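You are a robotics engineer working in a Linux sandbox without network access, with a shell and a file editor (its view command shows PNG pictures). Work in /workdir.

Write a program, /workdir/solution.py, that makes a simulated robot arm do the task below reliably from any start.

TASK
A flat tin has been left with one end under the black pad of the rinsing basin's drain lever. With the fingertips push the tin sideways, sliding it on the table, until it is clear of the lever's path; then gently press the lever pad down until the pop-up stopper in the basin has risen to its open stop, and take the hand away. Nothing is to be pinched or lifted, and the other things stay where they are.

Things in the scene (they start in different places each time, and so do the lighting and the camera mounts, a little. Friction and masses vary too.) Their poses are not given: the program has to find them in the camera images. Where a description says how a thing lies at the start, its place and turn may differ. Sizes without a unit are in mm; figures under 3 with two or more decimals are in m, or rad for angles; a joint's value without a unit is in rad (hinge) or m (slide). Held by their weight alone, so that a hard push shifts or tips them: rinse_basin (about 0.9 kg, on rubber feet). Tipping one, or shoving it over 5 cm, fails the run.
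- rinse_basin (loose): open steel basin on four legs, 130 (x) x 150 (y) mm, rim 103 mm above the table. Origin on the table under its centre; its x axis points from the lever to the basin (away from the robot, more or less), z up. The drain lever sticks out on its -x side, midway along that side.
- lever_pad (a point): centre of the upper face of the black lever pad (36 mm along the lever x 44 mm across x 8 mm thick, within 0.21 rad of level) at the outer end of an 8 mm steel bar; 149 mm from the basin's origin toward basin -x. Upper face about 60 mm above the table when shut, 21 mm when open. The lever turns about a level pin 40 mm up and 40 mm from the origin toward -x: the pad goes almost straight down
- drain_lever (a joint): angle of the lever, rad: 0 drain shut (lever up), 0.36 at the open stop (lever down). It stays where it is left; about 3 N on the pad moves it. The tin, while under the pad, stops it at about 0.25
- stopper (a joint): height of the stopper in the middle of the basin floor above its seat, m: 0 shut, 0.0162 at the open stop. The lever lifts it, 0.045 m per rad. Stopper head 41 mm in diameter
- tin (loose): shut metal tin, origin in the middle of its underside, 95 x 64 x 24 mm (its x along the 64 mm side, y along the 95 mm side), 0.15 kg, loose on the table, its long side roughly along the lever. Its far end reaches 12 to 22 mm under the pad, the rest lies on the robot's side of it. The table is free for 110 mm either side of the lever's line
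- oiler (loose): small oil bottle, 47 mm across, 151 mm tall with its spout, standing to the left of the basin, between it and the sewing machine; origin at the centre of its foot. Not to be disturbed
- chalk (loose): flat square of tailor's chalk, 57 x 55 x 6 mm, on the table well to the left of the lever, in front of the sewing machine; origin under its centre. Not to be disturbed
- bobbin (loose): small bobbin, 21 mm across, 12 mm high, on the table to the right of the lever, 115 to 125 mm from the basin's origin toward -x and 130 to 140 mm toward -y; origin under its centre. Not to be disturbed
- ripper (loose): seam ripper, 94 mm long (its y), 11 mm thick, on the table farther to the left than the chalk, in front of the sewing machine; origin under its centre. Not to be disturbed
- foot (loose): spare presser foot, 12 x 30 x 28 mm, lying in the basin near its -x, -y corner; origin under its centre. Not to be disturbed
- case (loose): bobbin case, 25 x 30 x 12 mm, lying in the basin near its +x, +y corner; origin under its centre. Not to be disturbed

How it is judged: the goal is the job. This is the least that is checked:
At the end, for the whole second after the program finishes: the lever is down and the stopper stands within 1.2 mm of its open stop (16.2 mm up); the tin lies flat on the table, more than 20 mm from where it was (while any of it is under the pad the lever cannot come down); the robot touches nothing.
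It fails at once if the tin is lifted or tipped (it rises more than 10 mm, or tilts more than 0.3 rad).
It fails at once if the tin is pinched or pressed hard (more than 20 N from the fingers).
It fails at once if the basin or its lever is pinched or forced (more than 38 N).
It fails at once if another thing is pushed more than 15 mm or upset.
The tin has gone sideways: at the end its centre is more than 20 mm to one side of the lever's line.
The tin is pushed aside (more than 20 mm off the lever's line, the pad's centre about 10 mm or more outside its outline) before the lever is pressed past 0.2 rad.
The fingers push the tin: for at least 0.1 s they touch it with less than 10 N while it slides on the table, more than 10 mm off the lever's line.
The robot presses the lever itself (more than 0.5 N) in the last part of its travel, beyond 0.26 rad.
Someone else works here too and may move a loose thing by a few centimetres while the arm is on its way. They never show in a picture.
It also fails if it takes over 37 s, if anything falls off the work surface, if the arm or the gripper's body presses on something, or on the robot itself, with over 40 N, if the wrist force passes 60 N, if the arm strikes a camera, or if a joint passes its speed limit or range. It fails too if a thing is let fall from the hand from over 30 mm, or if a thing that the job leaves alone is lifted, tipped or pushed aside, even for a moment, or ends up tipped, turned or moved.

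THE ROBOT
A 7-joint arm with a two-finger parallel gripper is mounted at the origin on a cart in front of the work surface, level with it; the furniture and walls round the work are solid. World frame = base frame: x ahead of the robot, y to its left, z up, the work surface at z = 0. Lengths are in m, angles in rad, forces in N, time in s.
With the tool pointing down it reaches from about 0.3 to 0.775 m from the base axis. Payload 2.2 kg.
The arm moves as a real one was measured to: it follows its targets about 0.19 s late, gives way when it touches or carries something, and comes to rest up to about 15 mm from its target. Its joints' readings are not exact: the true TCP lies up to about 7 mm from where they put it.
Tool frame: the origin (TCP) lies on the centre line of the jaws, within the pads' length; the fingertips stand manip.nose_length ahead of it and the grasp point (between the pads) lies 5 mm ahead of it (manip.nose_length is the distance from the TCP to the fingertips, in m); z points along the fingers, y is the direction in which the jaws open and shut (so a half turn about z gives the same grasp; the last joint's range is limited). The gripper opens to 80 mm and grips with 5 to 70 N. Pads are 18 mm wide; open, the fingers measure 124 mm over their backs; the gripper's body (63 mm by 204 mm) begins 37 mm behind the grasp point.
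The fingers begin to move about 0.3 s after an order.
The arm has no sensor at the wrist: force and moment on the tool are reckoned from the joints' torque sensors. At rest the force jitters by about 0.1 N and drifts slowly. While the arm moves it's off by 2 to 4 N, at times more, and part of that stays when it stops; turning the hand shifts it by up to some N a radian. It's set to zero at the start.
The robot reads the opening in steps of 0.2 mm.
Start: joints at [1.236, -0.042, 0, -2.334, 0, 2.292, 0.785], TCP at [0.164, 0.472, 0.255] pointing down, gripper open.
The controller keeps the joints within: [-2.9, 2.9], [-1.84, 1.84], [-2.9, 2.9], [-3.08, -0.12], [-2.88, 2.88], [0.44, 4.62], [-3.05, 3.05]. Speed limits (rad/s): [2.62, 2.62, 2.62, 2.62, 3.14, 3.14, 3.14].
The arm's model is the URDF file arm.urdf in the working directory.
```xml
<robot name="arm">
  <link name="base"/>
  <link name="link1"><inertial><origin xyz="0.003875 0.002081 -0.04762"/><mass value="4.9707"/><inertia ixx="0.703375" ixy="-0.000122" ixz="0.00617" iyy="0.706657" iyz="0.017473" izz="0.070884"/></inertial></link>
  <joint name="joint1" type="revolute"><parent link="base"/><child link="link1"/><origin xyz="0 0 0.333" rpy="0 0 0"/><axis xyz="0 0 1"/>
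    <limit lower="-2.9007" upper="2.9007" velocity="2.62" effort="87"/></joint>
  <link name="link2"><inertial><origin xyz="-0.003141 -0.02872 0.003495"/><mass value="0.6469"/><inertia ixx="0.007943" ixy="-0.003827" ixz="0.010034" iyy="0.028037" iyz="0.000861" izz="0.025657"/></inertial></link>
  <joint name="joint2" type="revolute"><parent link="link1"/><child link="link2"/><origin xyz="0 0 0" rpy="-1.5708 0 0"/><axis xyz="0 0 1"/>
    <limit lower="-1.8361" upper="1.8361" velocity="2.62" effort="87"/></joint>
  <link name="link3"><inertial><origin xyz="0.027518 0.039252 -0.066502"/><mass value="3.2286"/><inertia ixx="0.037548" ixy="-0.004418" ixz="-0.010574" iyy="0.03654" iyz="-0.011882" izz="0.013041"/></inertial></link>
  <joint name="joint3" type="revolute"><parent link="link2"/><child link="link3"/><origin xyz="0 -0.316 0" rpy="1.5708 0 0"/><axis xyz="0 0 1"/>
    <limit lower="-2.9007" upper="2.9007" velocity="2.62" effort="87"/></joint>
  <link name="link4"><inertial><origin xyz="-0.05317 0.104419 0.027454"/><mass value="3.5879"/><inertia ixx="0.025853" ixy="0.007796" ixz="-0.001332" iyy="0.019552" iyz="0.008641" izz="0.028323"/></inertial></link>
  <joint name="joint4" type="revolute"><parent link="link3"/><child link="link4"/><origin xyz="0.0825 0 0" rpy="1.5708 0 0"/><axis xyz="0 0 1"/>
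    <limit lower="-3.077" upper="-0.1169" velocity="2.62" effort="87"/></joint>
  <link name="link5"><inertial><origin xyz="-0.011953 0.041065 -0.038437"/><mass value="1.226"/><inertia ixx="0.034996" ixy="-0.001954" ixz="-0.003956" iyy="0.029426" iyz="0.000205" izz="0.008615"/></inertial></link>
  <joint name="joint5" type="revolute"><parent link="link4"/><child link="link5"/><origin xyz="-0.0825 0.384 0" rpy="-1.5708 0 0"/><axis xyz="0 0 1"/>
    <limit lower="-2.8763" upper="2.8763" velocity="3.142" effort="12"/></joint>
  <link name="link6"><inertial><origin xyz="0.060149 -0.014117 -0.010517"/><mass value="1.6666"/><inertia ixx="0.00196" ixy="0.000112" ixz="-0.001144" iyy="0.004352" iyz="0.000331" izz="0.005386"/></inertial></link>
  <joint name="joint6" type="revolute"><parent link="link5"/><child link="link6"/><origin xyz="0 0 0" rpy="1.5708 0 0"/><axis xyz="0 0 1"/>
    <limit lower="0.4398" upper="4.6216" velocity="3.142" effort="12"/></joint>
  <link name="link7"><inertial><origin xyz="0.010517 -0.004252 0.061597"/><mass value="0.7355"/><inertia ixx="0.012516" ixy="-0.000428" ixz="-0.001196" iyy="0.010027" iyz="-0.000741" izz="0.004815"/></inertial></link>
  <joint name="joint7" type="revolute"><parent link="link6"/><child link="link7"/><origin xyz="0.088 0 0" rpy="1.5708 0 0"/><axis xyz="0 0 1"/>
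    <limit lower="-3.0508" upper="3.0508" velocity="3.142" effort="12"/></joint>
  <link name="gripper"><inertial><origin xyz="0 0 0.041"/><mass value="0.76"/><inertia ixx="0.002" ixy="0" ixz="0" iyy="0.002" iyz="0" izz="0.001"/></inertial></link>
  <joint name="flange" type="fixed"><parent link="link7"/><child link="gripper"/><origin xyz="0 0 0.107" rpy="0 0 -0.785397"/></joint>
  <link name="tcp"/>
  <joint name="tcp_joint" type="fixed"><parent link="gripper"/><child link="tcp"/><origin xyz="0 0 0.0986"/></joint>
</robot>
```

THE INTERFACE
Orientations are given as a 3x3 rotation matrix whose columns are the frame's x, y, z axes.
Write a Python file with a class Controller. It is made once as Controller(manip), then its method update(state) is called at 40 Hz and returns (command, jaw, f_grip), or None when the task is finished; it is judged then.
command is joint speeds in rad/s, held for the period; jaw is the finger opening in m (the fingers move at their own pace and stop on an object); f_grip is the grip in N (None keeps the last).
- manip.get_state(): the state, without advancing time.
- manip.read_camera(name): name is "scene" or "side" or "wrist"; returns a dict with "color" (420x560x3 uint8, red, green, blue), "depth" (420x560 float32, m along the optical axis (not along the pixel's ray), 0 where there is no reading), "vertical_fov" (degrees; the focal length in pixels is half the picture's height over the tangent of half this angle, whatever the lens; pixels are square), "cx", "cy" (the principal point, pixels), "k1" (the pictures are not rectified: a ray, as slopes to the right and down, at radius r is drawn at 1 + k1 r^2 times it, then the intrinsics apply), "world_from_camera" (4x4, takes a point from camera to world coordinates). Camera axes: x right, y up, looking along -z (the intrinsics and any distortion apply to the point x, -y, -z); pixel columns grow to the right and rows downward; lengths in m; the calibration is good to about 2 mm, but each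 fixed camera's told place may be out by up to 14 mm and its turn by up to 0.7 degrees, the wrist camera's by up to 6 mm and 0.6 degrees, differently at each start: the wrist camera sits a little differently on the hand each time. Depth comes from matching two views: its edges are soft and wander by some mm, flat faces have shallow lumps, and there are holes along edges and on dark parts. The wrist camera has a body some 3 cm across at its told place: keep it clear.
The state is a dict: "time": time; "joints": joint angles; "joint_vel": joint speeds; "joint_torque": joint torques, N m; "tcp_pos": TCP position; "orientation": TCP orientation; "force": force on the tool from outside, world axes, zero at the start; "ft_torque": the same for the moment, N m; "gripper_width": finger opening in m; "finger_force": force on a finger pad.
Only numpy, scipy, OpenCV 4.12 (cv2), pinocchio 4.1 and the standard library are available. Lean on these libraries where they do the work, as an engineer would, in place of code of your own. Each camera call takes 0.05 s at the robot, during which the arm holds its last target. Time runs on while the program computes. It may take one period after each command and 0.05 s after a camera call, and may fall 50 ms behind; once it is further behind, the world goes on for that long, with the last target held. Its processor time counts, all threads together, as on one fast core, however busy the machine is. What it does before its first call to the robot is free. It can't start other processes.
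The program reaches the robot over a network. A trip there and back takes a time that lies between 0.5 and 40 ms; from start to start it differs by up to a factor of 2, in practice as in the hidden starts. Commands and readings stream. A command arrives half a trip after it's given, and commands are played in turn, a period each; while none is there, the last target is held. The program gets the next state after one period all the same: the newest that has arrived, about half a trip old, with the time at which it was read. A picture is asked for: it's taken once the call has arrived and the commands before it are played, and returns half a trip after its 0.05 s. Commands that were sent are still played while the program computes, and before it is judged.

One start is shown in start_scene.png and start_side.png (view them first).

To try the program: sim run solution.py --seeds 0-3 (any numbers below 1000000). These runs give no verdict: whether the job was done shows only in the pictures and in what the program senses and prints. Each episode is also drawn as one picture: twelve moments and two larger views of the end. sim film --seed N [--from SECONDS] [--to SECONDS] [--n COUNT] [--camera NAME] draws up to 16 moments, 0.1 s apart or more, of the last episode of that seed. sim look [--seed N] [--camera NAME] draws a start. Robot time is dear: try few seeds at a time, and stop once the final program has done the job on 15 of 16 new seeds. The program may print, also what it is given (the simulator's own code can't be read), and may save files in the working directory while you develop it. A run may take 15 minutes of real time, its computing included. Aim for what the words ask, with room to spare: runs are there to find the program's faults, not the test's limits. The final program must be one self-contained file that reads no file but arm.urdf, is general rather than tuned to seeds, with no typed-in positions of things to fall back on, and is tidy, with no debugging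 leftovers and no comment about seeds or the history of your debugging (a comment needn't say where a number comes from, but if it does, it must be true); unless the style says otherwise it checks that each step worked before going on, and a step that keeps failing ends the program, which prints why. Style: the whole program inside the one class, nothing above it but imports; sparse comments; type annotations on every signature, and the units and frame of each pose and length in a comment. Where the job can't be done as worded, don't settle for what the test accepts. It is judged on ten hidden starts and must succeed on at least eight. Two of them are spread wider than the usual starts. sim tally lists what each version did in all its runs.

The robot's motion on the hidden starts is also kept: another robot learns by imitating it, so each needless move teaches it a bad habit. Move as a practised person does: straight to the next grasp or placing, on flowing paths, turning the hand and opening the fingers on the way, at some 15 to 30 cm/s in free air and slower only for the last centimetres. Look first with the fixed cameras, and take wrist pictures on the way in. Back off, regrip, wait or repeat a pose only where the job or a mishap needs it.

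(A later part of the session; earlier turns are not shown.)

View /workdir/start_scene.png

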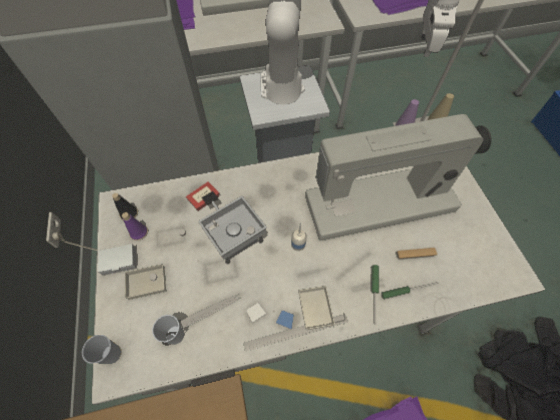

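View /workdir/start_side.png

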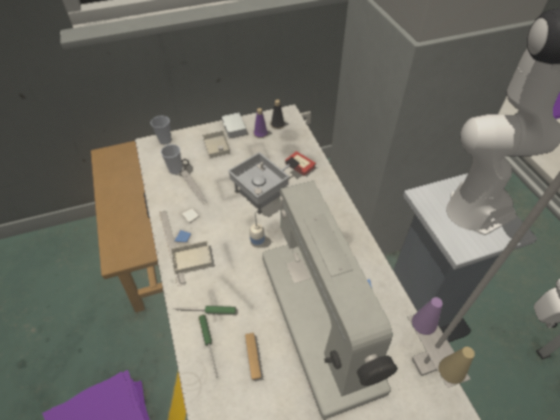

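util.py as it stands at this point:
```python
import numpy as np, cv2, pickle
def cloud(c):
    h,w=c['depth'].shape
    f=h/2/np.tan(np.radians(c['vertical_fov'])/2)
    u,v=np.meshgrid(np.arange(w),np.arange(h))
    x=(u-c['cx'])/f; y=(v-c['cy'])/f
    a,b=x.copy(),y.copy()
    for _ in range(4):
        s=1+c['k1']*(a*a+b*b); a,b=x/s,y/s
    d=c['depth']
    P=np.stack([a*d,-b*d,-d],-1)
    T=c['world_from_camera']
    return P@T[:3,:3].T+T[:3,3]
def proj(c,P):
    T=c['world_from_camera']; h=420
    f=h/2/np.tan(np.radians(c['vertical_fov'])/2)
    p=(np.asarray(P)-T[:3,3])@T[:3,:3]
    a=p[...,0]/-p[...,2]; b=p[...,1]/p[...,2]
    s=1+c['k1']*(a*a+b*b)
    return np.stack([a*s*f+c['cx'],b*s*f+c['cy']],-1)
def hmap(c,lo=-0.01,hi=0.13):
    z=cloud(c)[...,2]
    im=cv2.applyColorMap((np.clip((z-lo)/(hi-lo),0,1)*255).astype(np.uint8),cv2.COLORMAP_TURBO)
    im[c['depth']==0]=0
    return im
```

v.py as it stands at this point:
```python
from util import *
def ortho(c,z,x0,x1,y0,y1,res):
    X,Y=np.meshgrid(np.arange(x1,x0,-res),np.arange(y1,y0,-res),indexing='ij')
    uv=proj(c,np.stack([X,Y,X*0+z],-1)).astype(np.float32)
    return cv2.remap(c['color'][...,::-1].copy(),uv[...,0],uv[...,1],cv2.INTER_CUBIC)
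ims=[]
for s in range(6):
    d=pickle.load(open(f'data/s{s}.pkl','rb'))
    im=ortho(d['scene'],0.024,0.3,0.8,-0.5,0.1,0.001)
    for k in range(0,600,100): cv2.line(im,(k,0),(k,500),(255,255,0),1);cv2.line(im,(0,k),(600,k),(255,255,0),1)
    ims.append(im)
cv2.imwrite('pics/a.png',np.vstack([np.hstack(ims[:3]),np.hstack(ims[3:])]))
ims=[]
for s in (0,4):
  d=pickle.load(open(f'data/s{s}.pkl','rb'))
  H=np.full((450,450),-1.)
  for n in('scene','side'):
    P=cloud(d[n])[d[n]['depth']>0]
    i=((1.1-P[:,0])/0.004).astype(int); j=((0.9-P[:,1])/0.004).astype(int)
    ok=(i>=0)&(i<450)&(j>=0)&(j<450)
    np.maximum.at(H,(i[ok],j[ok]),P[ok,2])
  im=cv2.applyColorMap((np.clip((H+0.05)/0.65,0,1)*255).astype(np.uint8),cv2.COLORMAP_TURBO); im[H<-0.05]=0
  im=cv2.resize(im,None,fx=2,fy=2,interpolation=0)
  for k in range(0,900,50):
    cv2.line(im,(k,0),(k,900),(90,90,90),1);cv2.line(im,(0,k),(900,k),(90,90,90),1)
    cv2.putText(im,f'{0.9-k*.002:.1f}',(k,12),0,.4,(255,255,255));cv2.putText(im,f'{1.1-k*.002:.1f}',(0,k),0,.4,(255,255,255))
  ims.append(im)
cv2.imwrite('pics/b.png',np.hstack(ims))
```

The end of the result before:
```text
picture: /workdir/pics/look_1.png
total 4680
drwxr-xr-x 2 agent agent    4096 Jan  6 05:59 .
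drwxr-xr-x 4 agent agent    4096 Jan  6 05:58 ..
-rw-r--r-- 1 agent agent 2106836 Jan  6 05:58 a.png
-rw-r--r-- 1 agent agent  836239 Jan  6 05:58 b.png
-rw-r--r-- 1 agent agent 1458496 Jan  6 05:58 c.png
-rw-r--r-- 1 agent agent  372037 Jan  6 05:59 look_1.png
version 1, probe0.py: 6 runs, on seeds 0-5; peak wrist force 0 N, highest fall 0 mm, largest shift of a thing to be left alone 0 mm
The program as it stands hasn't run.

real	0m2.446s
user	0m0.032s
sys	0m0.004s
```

```bash
cd /workdir; for s in $(seq 7 35); do sim look --seed $s --camera scene >/dev/null; done; python3 - <<'E'
import cv2,numpy as np
ims=[]
for k in range(1,31):
    im=cv2.imread(f'pics/look_{k}.png')[150:290,170:350]
    im=cv2.resize(im,None,fx=1.8,fy=1.8,interpolation=cv2.INTER_CUBIC)
    cv2.putText(im,str(k+5),(5,20),0,.7,(0,255,255),2); ims.append(im)
cv2.imwrite('pics/a.png',np.vstack([np.hstack(ims[i:i+6]) for i in range(0,30,6)]))
E
rm pics/look_*
```

View /workdir/pics/a.png

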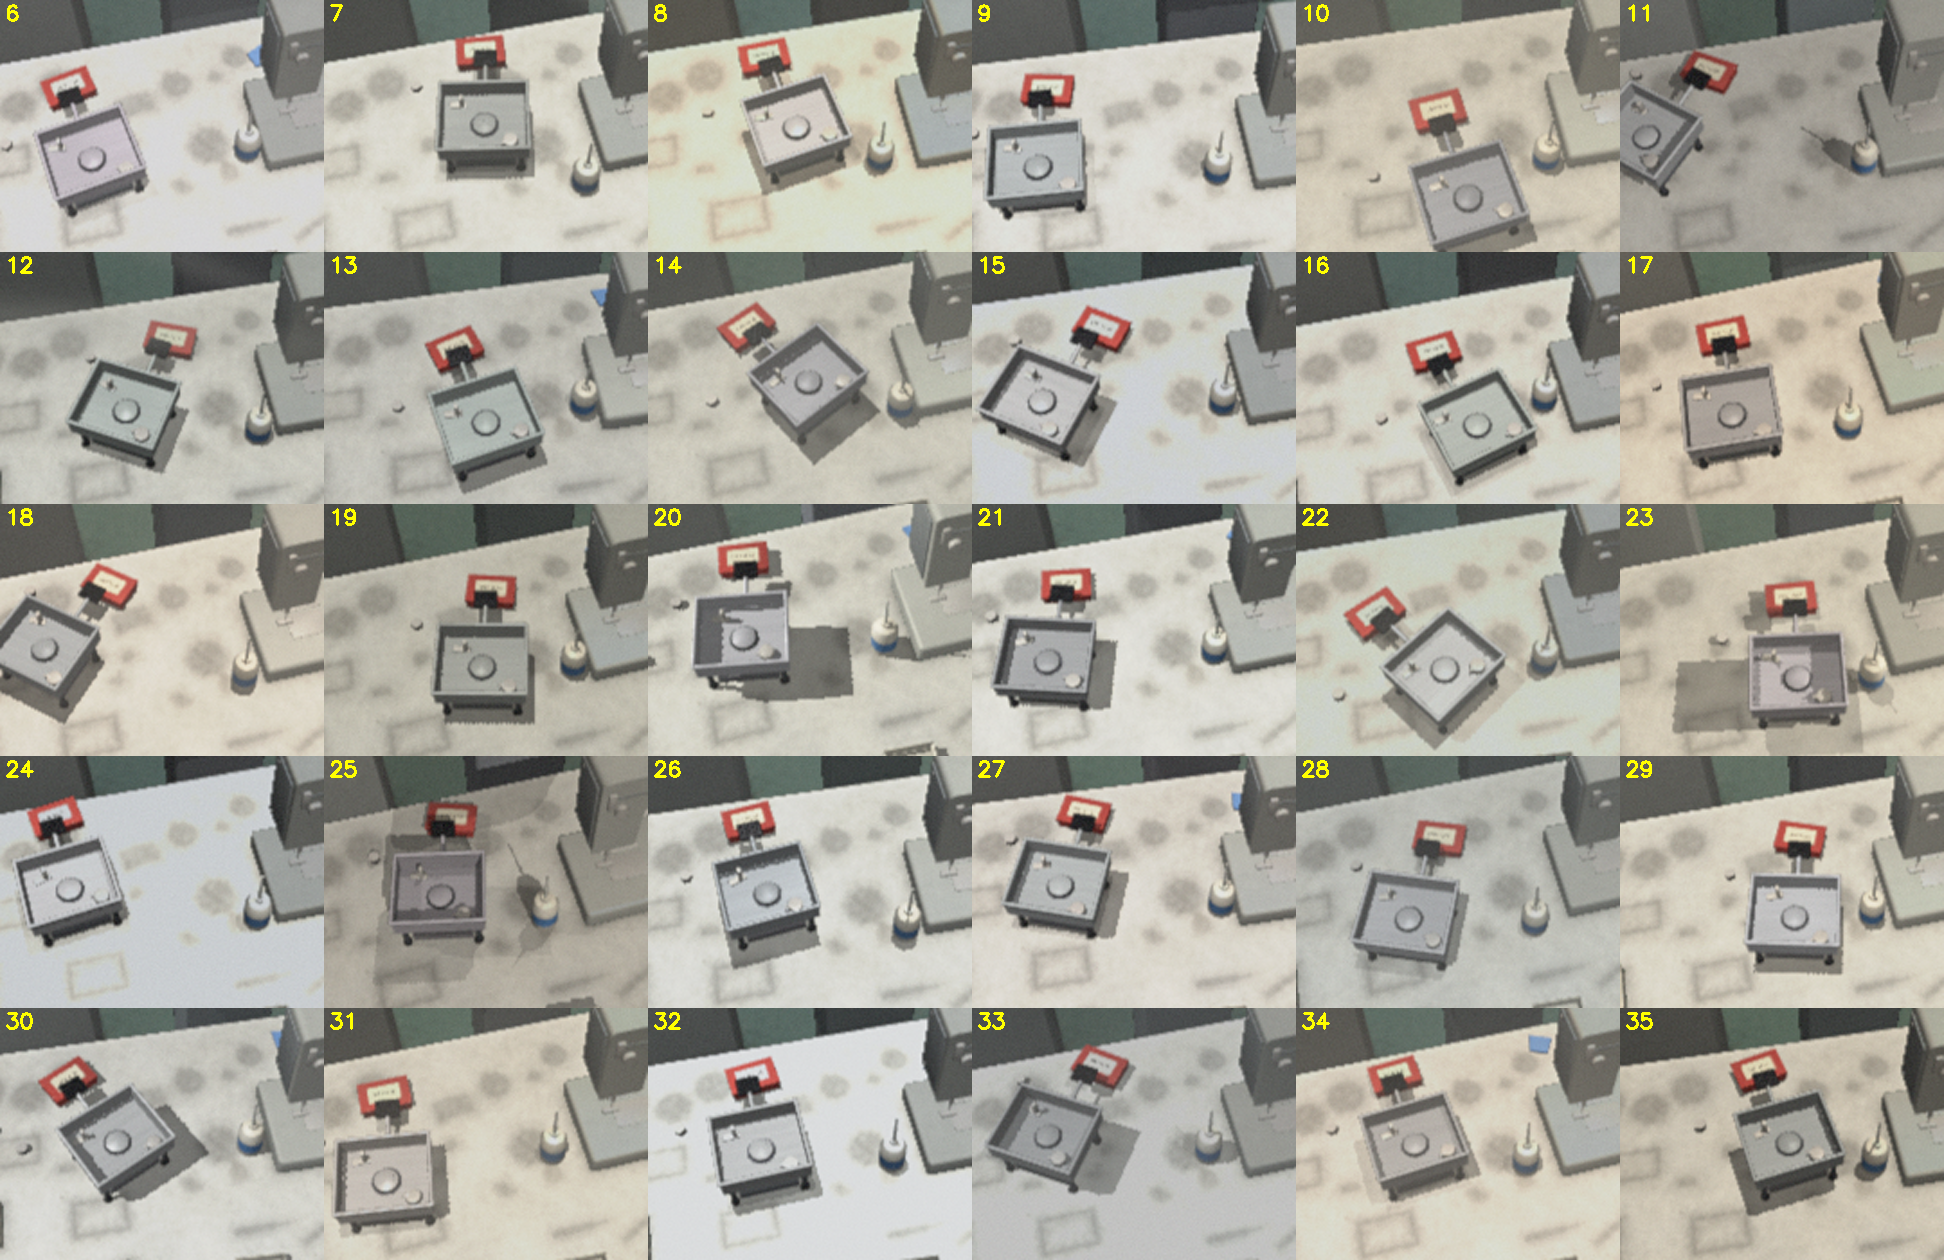

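```bash
cd /workdir; cat > probe1.py <<'E'
import numpy as np, pickle, time, os, cv2, pinocchio as pin
from scipy.spatial.transform import Rotation as Rot, Slerp
def cloud(c):
    h,w=c['depth'].shape
    f=h/2/np.tan(np.radians(c['vertical_fov'])/2)
    u,v=np.meshgrid(np.arange(w),np.arange(h))
    a=(u-c['cx'])/f; b=(v-c['cy'])/f
    d=c['depth']; T=c['world_from_camera']
    return np.stack([a*d,-b*d,-d],-1)@T[:3,:3].T+T[:3,3]
class Controller:
    def __init__(self, manip):
        self.m=manip; self.model=pin.buildModelFromUrdf('arm.urdf'); self.data=self.model.createData()
        self.f=self.model.getFrameId('tcp'); self.g=self.run(); self.log=[]; self.pics=[]
    def update(self,s):
        self.s=s
        r=next(self.g,None)
        if r is None: pickle.dump((self.log,self.pics),open(f'data/p1_{int(self.tin[0]*1000)}.pkl','wb'))
        else: self.log.append((s,self.q.copy(),self.p.copy()))
        return r
    def step(self,p,R):
        q=self.q.copy()
        for _ in range(3):
            J=pin.computeFrameJacobian(self.model,self.data,q,self.f,pin.LOCAL_WORLD_ALIGNED)
            pin.framesForwardKinematics(self.model,self.data,q); M=self.data.oMf[self.f]
            e=np.r_[p-M.translation,pin.log3(R@M.rotation.T)]
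            q+=J.T@np.linalg.solve(J@J.T+1e-5*np.eye(6),e)
        v=(q-self.q)*40; self.q=q; self.p=p; self.R=R
        return v,0.0,10
    def move(self,p,R,T,shots=()):
        p0=self.p.copy(); sl=Slerp([0,1],Rot.from_matrix([self.R,R])); n=int(T*40)
        for k in range(1,n+1):
            t=k/n; u=t**3*(10-15*t+6*t*t)
            if k in [int(x*n) for x in shots]: self.shot()
            yield self.step(p0+u*(p-p0),sl(min(u,1)).as_matrix())
    def shot(self,n='wrist'):
        self.pics.append((n,self.m.read_camera(n),self.s,self.m.get_state()))
    def run(self):
        self.q=self.s['joints'].copy(); self.p=self.s['tcp_pos'].copy(); self.R=self.s['orientation'].copy()
        self.shot('scene'); c=self.pics[0][1]; P=cloud(c); I=c['color'].astype(int)
        ok=(P[...,2]>0)&(P[...,2]<0.05)&(P[...,1]<0)&(P[...,0]>0.3)&(P[...,0]<0.7)&(I[...,0]>1.6*I[...,1])&(I[...,0]>1.6*I[...,2])
        self.tin=tin=np.median(P[ok],0)
        ok=(P[...,2]>0.07)&(P[...,2]<0.12)&(np.linalg.norm(P-tin,axis=-1)<0.28)&(P[...,1]<tin[1]+0.12)
        b=np.median(P[ok],0); yaw=np.arctan2(*(b-tin)[1::-1]); print(tin,b,yaw)
        R=(Rot.from_euler('z',yaw)*Rot.from_euler('y',-np.radians(30))*Rot.from_euler('x',np.pi)).as_matrix()
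        left=np.array([-np.sin(yaw),np.cos(yaw),0]); st=np.r_[tin[:2],0]+0.08*left
        yield from self.move(st+[0,0,0.13],R,3.2,(0.5,0.7,0.85))
        yield from self.move(self.p,R,0.8,(0.9,))
        yield from self.move(st+[0,0,0.06],R,0.8,(0.6,))
        yield from self.move(self.p,R,0.6,(0.9,))
        self.shot('scene'); self.shot('side')
        yield from self.move(st-0.08*left+[0,0,0.11],R,1.0)
        yield from self.move(self.p,R,0.6,(0.9,))
E
sim run probe1.py --seeds 0; sim run probe1.py --seeds 25; ls data pics
```

```text
seed 0: ran (8.82 s)
  peaks (forces smoothed over 0.04 s; joint_speed as a share of its limit): {'wrist_N': 2.73, 'joint_speed': 0.79}
  printed:
    [ 0.44245239 -0.3130306   0.0326737 ] [ 0.6340037  -0.33551726  0.07838793] -0.11685748557767209
seed 0 drawn, picture: /workdir/pics/film_7_0.png
1 run
seed 25: ran (8.82 s)
  peaks (forces smoothed over 0.04 s; joint_speed as a share of its limit): {'wrist_N': 1.93, 'joint_speed': 0.75}
  printed:
    [ 0.4110556  -0.20961042  0.01622809] [ 0.58778132 -0.29354693  0.08018619] -0.44341046936097495
seed 25 drawn, picture: /workdir/pics/film_8_25.png
1 run
data:
p1_411.pkl
p1_442.pkl
s0.pkl
s1.pkl
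s2.pkl
s3.pkl
s4.pkl
s5.pkl

pics:
a.png
b.png
c.png
film_7_0.png
film_8_25.png
```

```bash
cd /workdir; cat > v.py <<'E'
from util import *
import pinocchio as pin
np.set_printoptions(precision=1,suppress=True,linewidth=200)
m=pin.buildModelFromUrdf('arm.urdf');dd=m.createData();f=m.getFrameId('tcp')
rows=[]
for nm in('442','411'):
    log,pics=pickle.load(open(f'data/p1_{nm}.pkl','rb'))
    for s,q,p in log[::8]:
        print(f"{s['time']:.2f}",p*1e3,(s['tcp_pos']-p)*1e3,(s['joints']-q)*1e3,s['force'],s['gripper_width'])
    for n,c,s0,s1 in pics:
        T=np.eye(4);T[:3,:3]=s1['orientation'];T[:3,3]=s1['tcp_pos']
        print(n,s0['time'],s1['time'],(np.linalg.inv(T)@c['world_from_camera'])[:3].ravel()*1e3, list(c))
    w=[c for n,c,_,_ in pics if n=='wrist']
    w=[w[i] for i in(1,3,5,6)]
    rows+=[np.hstack([c['color'][...,::-1] for c in w]),np.hstack([hmap(c) for c in w])]
print(log[-1][1])
cv2.imwrite('pics/a.png',np.vstack(rows))
E
python3 v.py
```

View /workdir/pics/a.png

View /workdir/pics/film_7_0.png

```text
0.00 [164.1 471.8 254.1] [-0.  0.  0.] [ 0.  0.  0.  0.  0. -0. -0.] [0. 0. 0.] 0.080416
0.25 [165.  469.6 253.7] [-0.9  2.2  0.4] [ 1.5  5.   1.3  7.5  1.6 -3.9 -2.3] [-0.1 -0.2  0. ] 0.080416
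0.45 [169.6 458.4 251.7] [-5.4 12.4  1.3] [  9.7  30.1   7.3  42.4   9.9 -23.2 -13.9] [-0.4 -0.2  0.2] 0.074368
0.65 [179.8 433.5 247.4] [-11.6  29.7   0.5] [ 26.6  80.7  13.5 104.8  30.7 -59.6 -34.8] [-0.5  1.4  0.7] 0.05488
0.85 [196.3 392.9 240.2] [-15.9  49.6   1.2] [ 48.9 131.9  21.6 164.8  55.3 -87.  -54.7] [0.2 1.3 0.3] 0.034944
1.05 [219.1 337.1 230.4] [-18.9  67.1   4. ] [  86.1  168.9   30.   205.4   83.9 -106.7  -66.9] [-0.1  1.5 -0.9] 0.014784
1.25 [247.  268.5 218.3] [-20.9  80.1   7. ] [ 145.   184.8   39.8  217.9  116.1 -120.   -60.3] [0.3 0.3 0.8] 0.000672
1.45 [278.7 190.9 204.7] [-21.8  87.    9.6] [ 219.1  157.1   56.6  193.2  143.8 -139.6  -26.1] [ 1.3  0.3 -0.2] 0.000448
1.70 [312.2 108.8 190.2] [-15.7  66.4   8.9] [ 216.2   35.9   58.7   95.1  118.  -150.5   23.4] [ 1.6 -1.1  0.7] 0.000448
1.90 [345.4  27.3 175.9] [-26.6  81.1  15.5] [ 225.  -116.6  105.    10.3  103.1 -219.1   68.5] [ 2.5 -0.9  0.7] 0.000448
2.10 [376.3 -48.5 162.6] [-29.5  82.7  23.6] [ -14.9 -216.6  256.9  -72.6  -28.3 -214.4  123.9] [ 2.5 -1.8  1.1] 0.000448
2.30 [ 403.1 -114.1  151. ] [-32.6  71.8  22.1] [-777.2 -129.8  871.4 -117.9 -224.2 -132.4  202.5] [ 2.2 -3.5  1.3] 0.000448
2.55 [ 424.3 -166.2  141.8] [-14.6  62.6  30.6] [-848.7   47.   927.1 -109.8 -196.4  -52.9  166. ] [ 3.3 -2.8  0.9] 0.000448
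2.75 [ 439.3 -202.9  135.4] [ 8.1 59.  54.4] [-610.4   98.   718.   -88.3  -98.6  -25.5   90.5] [ 2.4 -5.3  3. ] 0.000448
3.01 [ 447.9 -224.1  131.7] [30.2 58.9 64.9] [-387.7   71.8  517.8  -43.5  -39.4  -22.3   49.3] [ 2.8 -3.1  2.1] 0.000448
3.21 [ 451.3 -232.5  130.2] [34.  49.3 67.6] [-360.2   52.   474.2  -27.6  -30.7  -22.3   38.1] [ 3.  -4.4  2.6] 0.000448
3.41 [ 451.8 -233.6  130. ] [38.3 40.1 68.8] [-347.2   27.3  448.1   -7.   -25.8  -22.3   29.8] [ 1.8 -4.2  2.9] 0.000448
3.61 [ 451.8 -233.6  130. ] [39.8 39.3 68.6] [-342.4   18.   442.4   -1.7  -24.5  -22.3   28.4] [ 1.3 -3.6  2.7] 0.000448
3.81 [ 451.8 -233.6  130. ] [40.1 40.  68.6] [-340.7   17.8  442.4   -1.6  -23.5  -22.3   28.4] [ 1.6 -4.2  2.4] 0.000448
4.01 [ 451.8 -233.6  130. ] [40.1 40.1 68.6] [-340.5   17.8  442.3   -1.6  -23.4  -22.3   28.4] [ 1.7 -4.1  2.7] 0.000448
4.26 [ 451.8 -233.6  130. ] [40.1 40.1 68.6] [-340.6   17.8  442.5   -1.6  -23.4  -22.4   28.4] [ 1.8 -4.2  2.6] 0.000448
4.46 [ 451.8 -233.6  120.3] [40.1 39.9 78.2] [-390.6   43.6  491.2   -7.7  -35.7  -46.9   45.7] [ 2.  -4.2  3. ] 0.000448
4.66 [ 451.8 -233.6   90.9] [ 41.   38.  103.1] [-459.2  117.7  557.8  -28.9  -52.4  -94.2   82. ] [ 1.8 -4.5  3.9] 0.000448
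4.91 [ 451.8 -233.6   65.1] [ 47.3  37.9 111.1] [-404.   122.8  507.7  -37.9  -35.2  -79.9   72.7] [ 2.7 -4.6  3.5] 0.000448
5.11 [ 451.8 -233.6   60. ] [ 52.5  36.8 100.7] [-356.1   64.6  457.5  -22.3  -24.4  -43.4   45.3] [ 2.  -5.1  3.8] 0.000448
5.31 [ 451.8 -233.6   60. ] [55.5 36.3 92.4] [-339.7   20.5  437.6   -7.9  -22.9  -26.3   27.3] [ 3.1 -5.1  3.4] 0.000448
5.51 [ 451.8 -233.6   60. ] [56.6 35.6 92. ] [-339.4   14.   436.8   -4.   -22.9  -25.3   24.9] [ 2.5 -5.1  3.6] 0.000448
5.76 [ 451.8 -233.6   60. ] [57.  35.7 92.2] [-338.8   14.   436.8   -3.3  -22.9  -25.2   24.9] [ 2.5 -5.1  3.5] 0.000448
6.06 [ 451.  -239.8   63.9] [57.8 41.9 88.3] [-313.6    4.8  426.6   -6.1   -9.1   -7.4   23.9] [ 2.5 -4.9  3.3] 0.000448
6.26 [ 448.4 -262.3   78.1] [62.  59.7 76.6] [-222.5  -23.1  383.1  -13.6   39.1   57.4   17.4] [ 3.3 -3.6  1.9] 0.000448
6.46 [ 445.  -291.2   96.2] [64.6 64.8 69.3] [-153.8  -39.8  334.9  -22.2   69.4  116.3    7.7] [ 2.7 -3.2  2.8] 0.000448
6.66 [ 442.8 -309.8  108. ] [61.1 47.1 78.6] [-198.6  -27.5  348.3  -15.5   44.    90.6    9.1] [ 3.6 -3.3  3.2] 0.000448
6.86 [ 442.5 -313.   110. ] [54.9 24.8 92.8] [-283.5  -14.4  395.4    1.2   17.8   39.2    3.1] [ 2.6 -4.1  3. ] 0.000448
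7.06 [ 442.5 -313.   110. ] [53.7 21.3 96.6] [-306.2  -11.7  412.1    4.    12.1   25.7    0.8] [ 2.2 -4.3  2.8] 0.000448
7.26 [ 442.5 -313.   110. ] [54.7 22.9 97.2] [-306.2  -11.7  415.4    4.    12.1   24.2    0.8] [ 2.7 -4.1  2.9] 0.000448
scene 0.0 0.05 [ 994.9  -81.6   59.2 -407.4 -100.7 -833.3  543.6 1178.     5.  -546.8 -837.3 -731.5] ['color', 'depth', 'vertical_fov', 'cx', 'cy', 'k1', 'world_from_camera']
wrist 1.625 1.675 [  40.4  930.9  363.    85.7  999.1  -40.9   -6.3  -10.3    9.   362.9 -931.8  -81.3] ['color', 'depth', 'vertical_fov', 'cx', 'cy', 'k1', 'world_from_camera']
wrist 2.3 2.35 [  19.9  931.9  362.1   75.7  999.8  -20.9   -1.    -4.4    6.7  362.1 -932.1  -82.5] ['color', 'depth', 'vertical_fov', 'cx', 'cy', 'k1', 'world_from_camera']
wrist 2.825 2.8833 [  12.5  933.   359.6   70.8  999.9  -10.8   -6.6    7.5   -2.3  359.6 -933.1  -80.8] ['color', 'depth', 'vertical_fov', 'cx', 'cy', 'k1', 'world_from_camera']
wrist 4.0833 4.1333 [  -1.2  936.9  349.5   75.9 1000.     1.1    0.4   13.     0.   349.5 -936.9  -78.9] ['color', 'depth', 'vertical_fov', 'cx', 'cy', 'k1', 'world_from_camera']
wrist 4.7083 4.7583 [   3.7  934.6  355.6   77.6 1000.    -3.    -2.6   12.2   -1.4  355.6 -934.7  -81.7] ['color', 'depth', 'vertical_fov', 'cx', 'cy', 'k1', 'world_from_camera']
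wrist 5.6083 5.6583 [  -1.3  936.9  349.6   75.9 1000.     1.2    0.4   13.1    0.   349.6 -936.9  -78.9] ['color', 'depth', 'vertical_fov', 'cx', 'cy', 'k1', 'world_from_camera']
scene 5.7583 5.8083 [  63.4 -267.5  961.5 1032.6 -980.4 -196.9    9.8  -16.4  186.7 -943.2 -274.7 -204.5] ['color', 'depth', 'vertical_fov', 'cx', 'cy', 'k1', 'world_from_camera']
side 5.7583 5.8583 [-740.5  327.9  586.7  766.2 -263.   662.  -701.9 -952.6 -618.5 -674.  -403.9 -423.6] ['color', 'depth', 'vertical_fov', 'cx', 'cy', 'k1', 'world_from_camera']
wrist 7.3583 7.4167 [  -1.2  936.9  349.5   75.9 1000.     1.1    0.4   13.     0.   349.5 -936.9  -78.9] ['color', 'depth', 'vertical_fov', 'cx', 'cy', 'k1', 'world_from_camera']
0.00 [164.1 471.8 254.1] [-0.  0.  0.] [ 0.  0.  0.  0.  0. -0. -0.] [0. 0. 0.] 0.080416
0.25 [165.  469.9 253.7] [-0.9  1.9  0.4] [ 1.4  4.1  1.1  6.4  1.9 -3.5 -3.8] [ 0.1 -0.  -0. ] 0.080416
0.45 [169.5 460.2 251.7] [-5.3 10.7  1.5] [  9.   25.    6.2  36.5  11.9 -21.1 -23.1] [-0.8  1.1  0.2] 0.074368
0.65 [179.4 438.7 247.4] [-11.6  25.7   1. ] [ 25.   68.   10.7  91.2  35.6 -55.4 -53.5] [-2.5  0.6  2. ] 0.05488
0.85 [195.6 403.6 240.2] [-16.   43.1   1.5] [ 45.8 111.9  15.6 144.5  60.7 -81.4 -85.9] [-2.2  1.2  3.1] 0.034944
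1.05 [217.8 355.5 230.4] [-19.4  58.3   4.1] [  79.3  140.7   18.3  180.3   89.7 -100.8 -115. ] [-1.2  1.3  2. ] 0.014784
1.25 [245.2 296.3 218.3] [-22.1  69.7   7. ] [ 130.4  150.    17.8  192.3  122.  -115.3 -132. ] [-2.2  1.7  0.8] 0.000672
1.45 [276.2 229.2 204.7] [-23.7  76.1   9.3] [ 195.8  128.4   15.8  175.5  153.5 -132.9 -131.9] [-1.7  1.1  1.6] 0.000448
1.70 [308.9 158.3 190.2] [-17.3  59.1   8.2] [ 213.2   45.7    0.8   98.5  148.5 -135.1 -104.2] [-2.3  1.   1.8] 0.000448
1.90 [341.4  88.  175.9] [-27.   69.9  12.7] [ 326.5  -60.9  -33.4   31.1  236.8 -193.2 -166.3] [-2.1  1.3  1.9] 0.000448
2.10 [371.6  22.5 162.6] [-29.2  68.1  19.9] [ 450.  -177.7 -156.1  -92.3  424.2 -193.6 -365.9] [-1.1  1.2  1.6] 0.000448
2.30 [397.8 -34.2 151. ] [-31.6  55.4  23.1] [ 233.  -225.6  -53.2 -220.7  573.9  -84.9 -590.5] [-3.4  1.1  2.5] 0.000448
2.55 [418.5 -79.2 141.8] [-28.7  38.   16.4] [  53.4 -161.1    5.9 -184.1  332.6  -32.3 -443.9] [-1.2  1.7  1.4] 0.000448
2.75 [ 433.1 -110.8  135.4] [-24.1  35.5  11.5] [  70.1 -119.   -19.5 -140.5  179.6  -27.6 -248.4] [-0.3  1.1  1.3] 0.000448
3.01 [ 441.6 -129.2  131.7] [-12.9  13.8   4.5] [  54.3  -56.2  -35.1  -69.4   68.2  -22.1 -102.3] [-1.1 -0.   1.6] 0.000448
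3.21 [ 445.  -136.4  130.2] [-8.9  7.   1.3] [ 40.  -32.6 -29.9 -44.6  41.5 -19.6 -59.4] [-0.9  1.6  1.6] 0.000448
3.41 [ 445.4 -137.3  130. ] [-4.8  0.8 -0.3] [ 25.2 -15.7 -22.7 -24.3  26.8 -19.3 -32.6] [-1.7  2.   1. ] 0.000448
3.61 [ 445.4 -137.3  130. ] [-3.4 -0.3 -0.9] [ 22.  -10.3 -20.2 -18.5  23.8 -19.3 -25.1] [-2.   2.4  0.8] 0.000448
3.81 [ 445.4 -137.3  130. ] [-3.2  0.2 -0.9] [ 22.1 -10.2 -19.1 -18.2  23.7 -19.3 -23.4] [-2.4  2.   0.7] 0.000448
4.01 [ 445.4 -137.3  130. ] [-3.2  0.2 -0.9] [ 22.  -10.2 -19.1 -18.2  23.6 -19.3 -23.2] [-2.4  2.   0.5] 0.000448
4.26 [ 445.4 -137.3  130. ] [-3.2  0.2 -0.9] [ 22.1 -10.3 -19.2 -18.2  23.8 -19.3 -23.4] [-2.4  2.   0.5] 0.000448
4.46 [ 445.4 -137.3  120.3] [-3.3  0.3  8.8] [ 53.6 -37.8 -61.  -32.3  88.2  -0.3 -91.1] [-2.3  2.   1.3] 0.000448
4.66 [ 445.4 -137.3   90.9] [-5.4  2.5 31.9] [  96.6 -104.6 -117.3  -52.7  151.    58.3 -196.7] [-0.8  1.3  3.7] 0.000448
4.91 [ 445.4 -137.3   65.1] [-7.9  1.7 27.9] [  62.5  -97.2  -74.6  -47.4   91.4   54.1 -250. ] [-1.   1.2  1.3] 0.000448
5.11 [ 445.4 -137.3   60. ] [-7.4  1.3  9.2] [  33.4  -41.5  -38.   -28.3   41.6   19.9 -259.8] [-1.   0.1  1.5] 0.000448
5.31 [ 445.4 -137.3   60. ] [-5.9  1.7 -1.2] [  22.2   -7.   -24.7  -12.4   23.9    8.2 -259.8] [-1.1  1.1  2.2] 0.000448
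5.51 [ 445.4 -137.3   60. ] [-4.   1.6 -0.9] [  21.5   -4.9  -22.7   -7.9   21.6    8.2 -259.8] [-1.3  1.7  1. ] 0.000448
5.76 [ 445.4 -137.4   60. ] [-3.6  1.7 -0.7] [  21.5   -4.9  -22.2   -7.2   21.3    8.1 -259.8] [-1.1  1.2  0.7] 0.000448
6.06 [ 442.7 -143.1   63.9] [-0.9  7.3 -4.7] [  35.4    6.   -22.    -5.2   35.1   -4.2 -263. ] [-1.3  1.6  0.8] 0.000448
6.26 [ 433.  -163.5   78.1] [  7.7  22.5 -18.4] [  79.3   42.8  -25.    -0.    73.5  -49.5 -276.9] [-0.4  2.1  1.5] 0.000448
6.46 [ 420.5 -189.7   96.2] [ 13.7  29.1 -29.6] [ 114.4   68.5  -40.6   -1.3   97.7  -87.1 -301.2] [-0.5  0.8  0.2] 0.000448
6.66 [ 412.4 -206.7  108. ] [ 10.   17.6 -23.1] [  96.2   50.7  -51.8   -3.4   76.4  -66.7 -321.5] [-1.   1.7  0.2] 0.000448
6.86 [ 411.1 -209.6  110. ] [ 1.4  0.3 -9.9] [  36.5   20.1  -33.5   -2.5   32.8  -31.5 -325.1] [-1.3  0.7  1.8] 0.000448
7.06 [ 411.1 -209.6  110. ] [-0.2 -2.9 -6. ] [  17.4   11.6  -21.8   -2.5   20.2  -23.3 -325.1] [-1.1  1.6  1. ] 0.000448
7.26 [ 411.1 -209.6  110. ] [ 1.  -0.8 -5.8] [  17.4   11.6  -16.8   -2.5   19.8  -23.3 -325.1] [-0.9  1.4  2.6] 0.000448
scene 0.0 0.05 [ 998.7  -44.8   23.5 -410.8  -50.5 -846.1  530.7 1167.3   -3.9 -531.2 -847.3 -718. ] ['color', 'depth', 'vertical_fov', 'cx', 'cy', 'k1', 'world_from_camera']
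wrist 1.625 1.675 [  45.4  931.6  360.7   81.4  998.9  -46.5   -5.6   -8.7   11.5  360.6 -932.6  -82.8] ['color', 'depth', 'vertical_fov', 'cx', 'cy', 'k1', 'world_from_camera']
wrist 2.3 2.35 [  36.3  933.   358.    72.2  999.2  -39.1    0.7   -4.3   14.7  357.7 -933.7  -84.5] ['color', 'depth', 'vertical_fov', 'cx', 'cy', 'k1', 'world_from_camera']
wrist 2.825 2.8833 [  22.3  935.2  353.3   71.8  999.7  -22.9   -2.5    5.1    5.7  353.3 -935.5  -84. ] ['color', 'depth', 'vertical_fov', 'cx', 'cy', 'k1', 'world_from_camera']
wrist 4.0833 4.1333 [  -1.2  936.9  349.5   75.9 1000.     1.1    0.4   13.     0.   349.5 -936.9  -78.9] ['color', 'depth', 'vertical_fov', 'cx', 'cy', 'k1', 'world_from_camera']
wrist 4.7083 4.7583 [ -30.6  936.4  349.6   78.8  999.5   28.2   12.    15.3    1.3  349.8 -936.8  -83.5] ['color', 'depth', 'vertical_fov', 'cx', 'cy', 'k1', 'world_from_camera']
wrist 5.6083 5.6583 [  -1.3  936.9  349.6   75.9 1000.     1.2    0.4   13.1   -0.   349.6 -936.9  -78.9] ['color', 'depth', 'vertical_fov', 'cx', 'cy', 'k1', 'world_from_camera']
scene 5.7583 5.8083 [ 106.2 -489.4  865.6 1055.8 -990.7   21.9  134.   112.6  -84.5 -871.8 -482.5 -458.1] ['color', 'depth', 'vertical_fov', 'cx', 'cy', 'k1', 'world_from_camera']
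side 5.7583 5.8583 [-871.4  151.9  466.5  740.8 -134.1  840.9 -524.3 -723.  -471.9 -519.4 -712.4 -895.9] ['color', 'depth', 'vertical_fov', 'cx', 'cy', 'k1', 'world_from_camera']
wrist 7.3583 7.4167 [  -1.3  936.9  349.5   75.9 1000.     1.2    0.5   13.     0.   349.5 -936.9  -78.9] ['color', 'depth', 'vertical_fov', 'cx', 'cy', 'k1', 'world_from_camera']
[-0.9  0.3  0.3 -2.3 -2.7  3.1  3.4]
```

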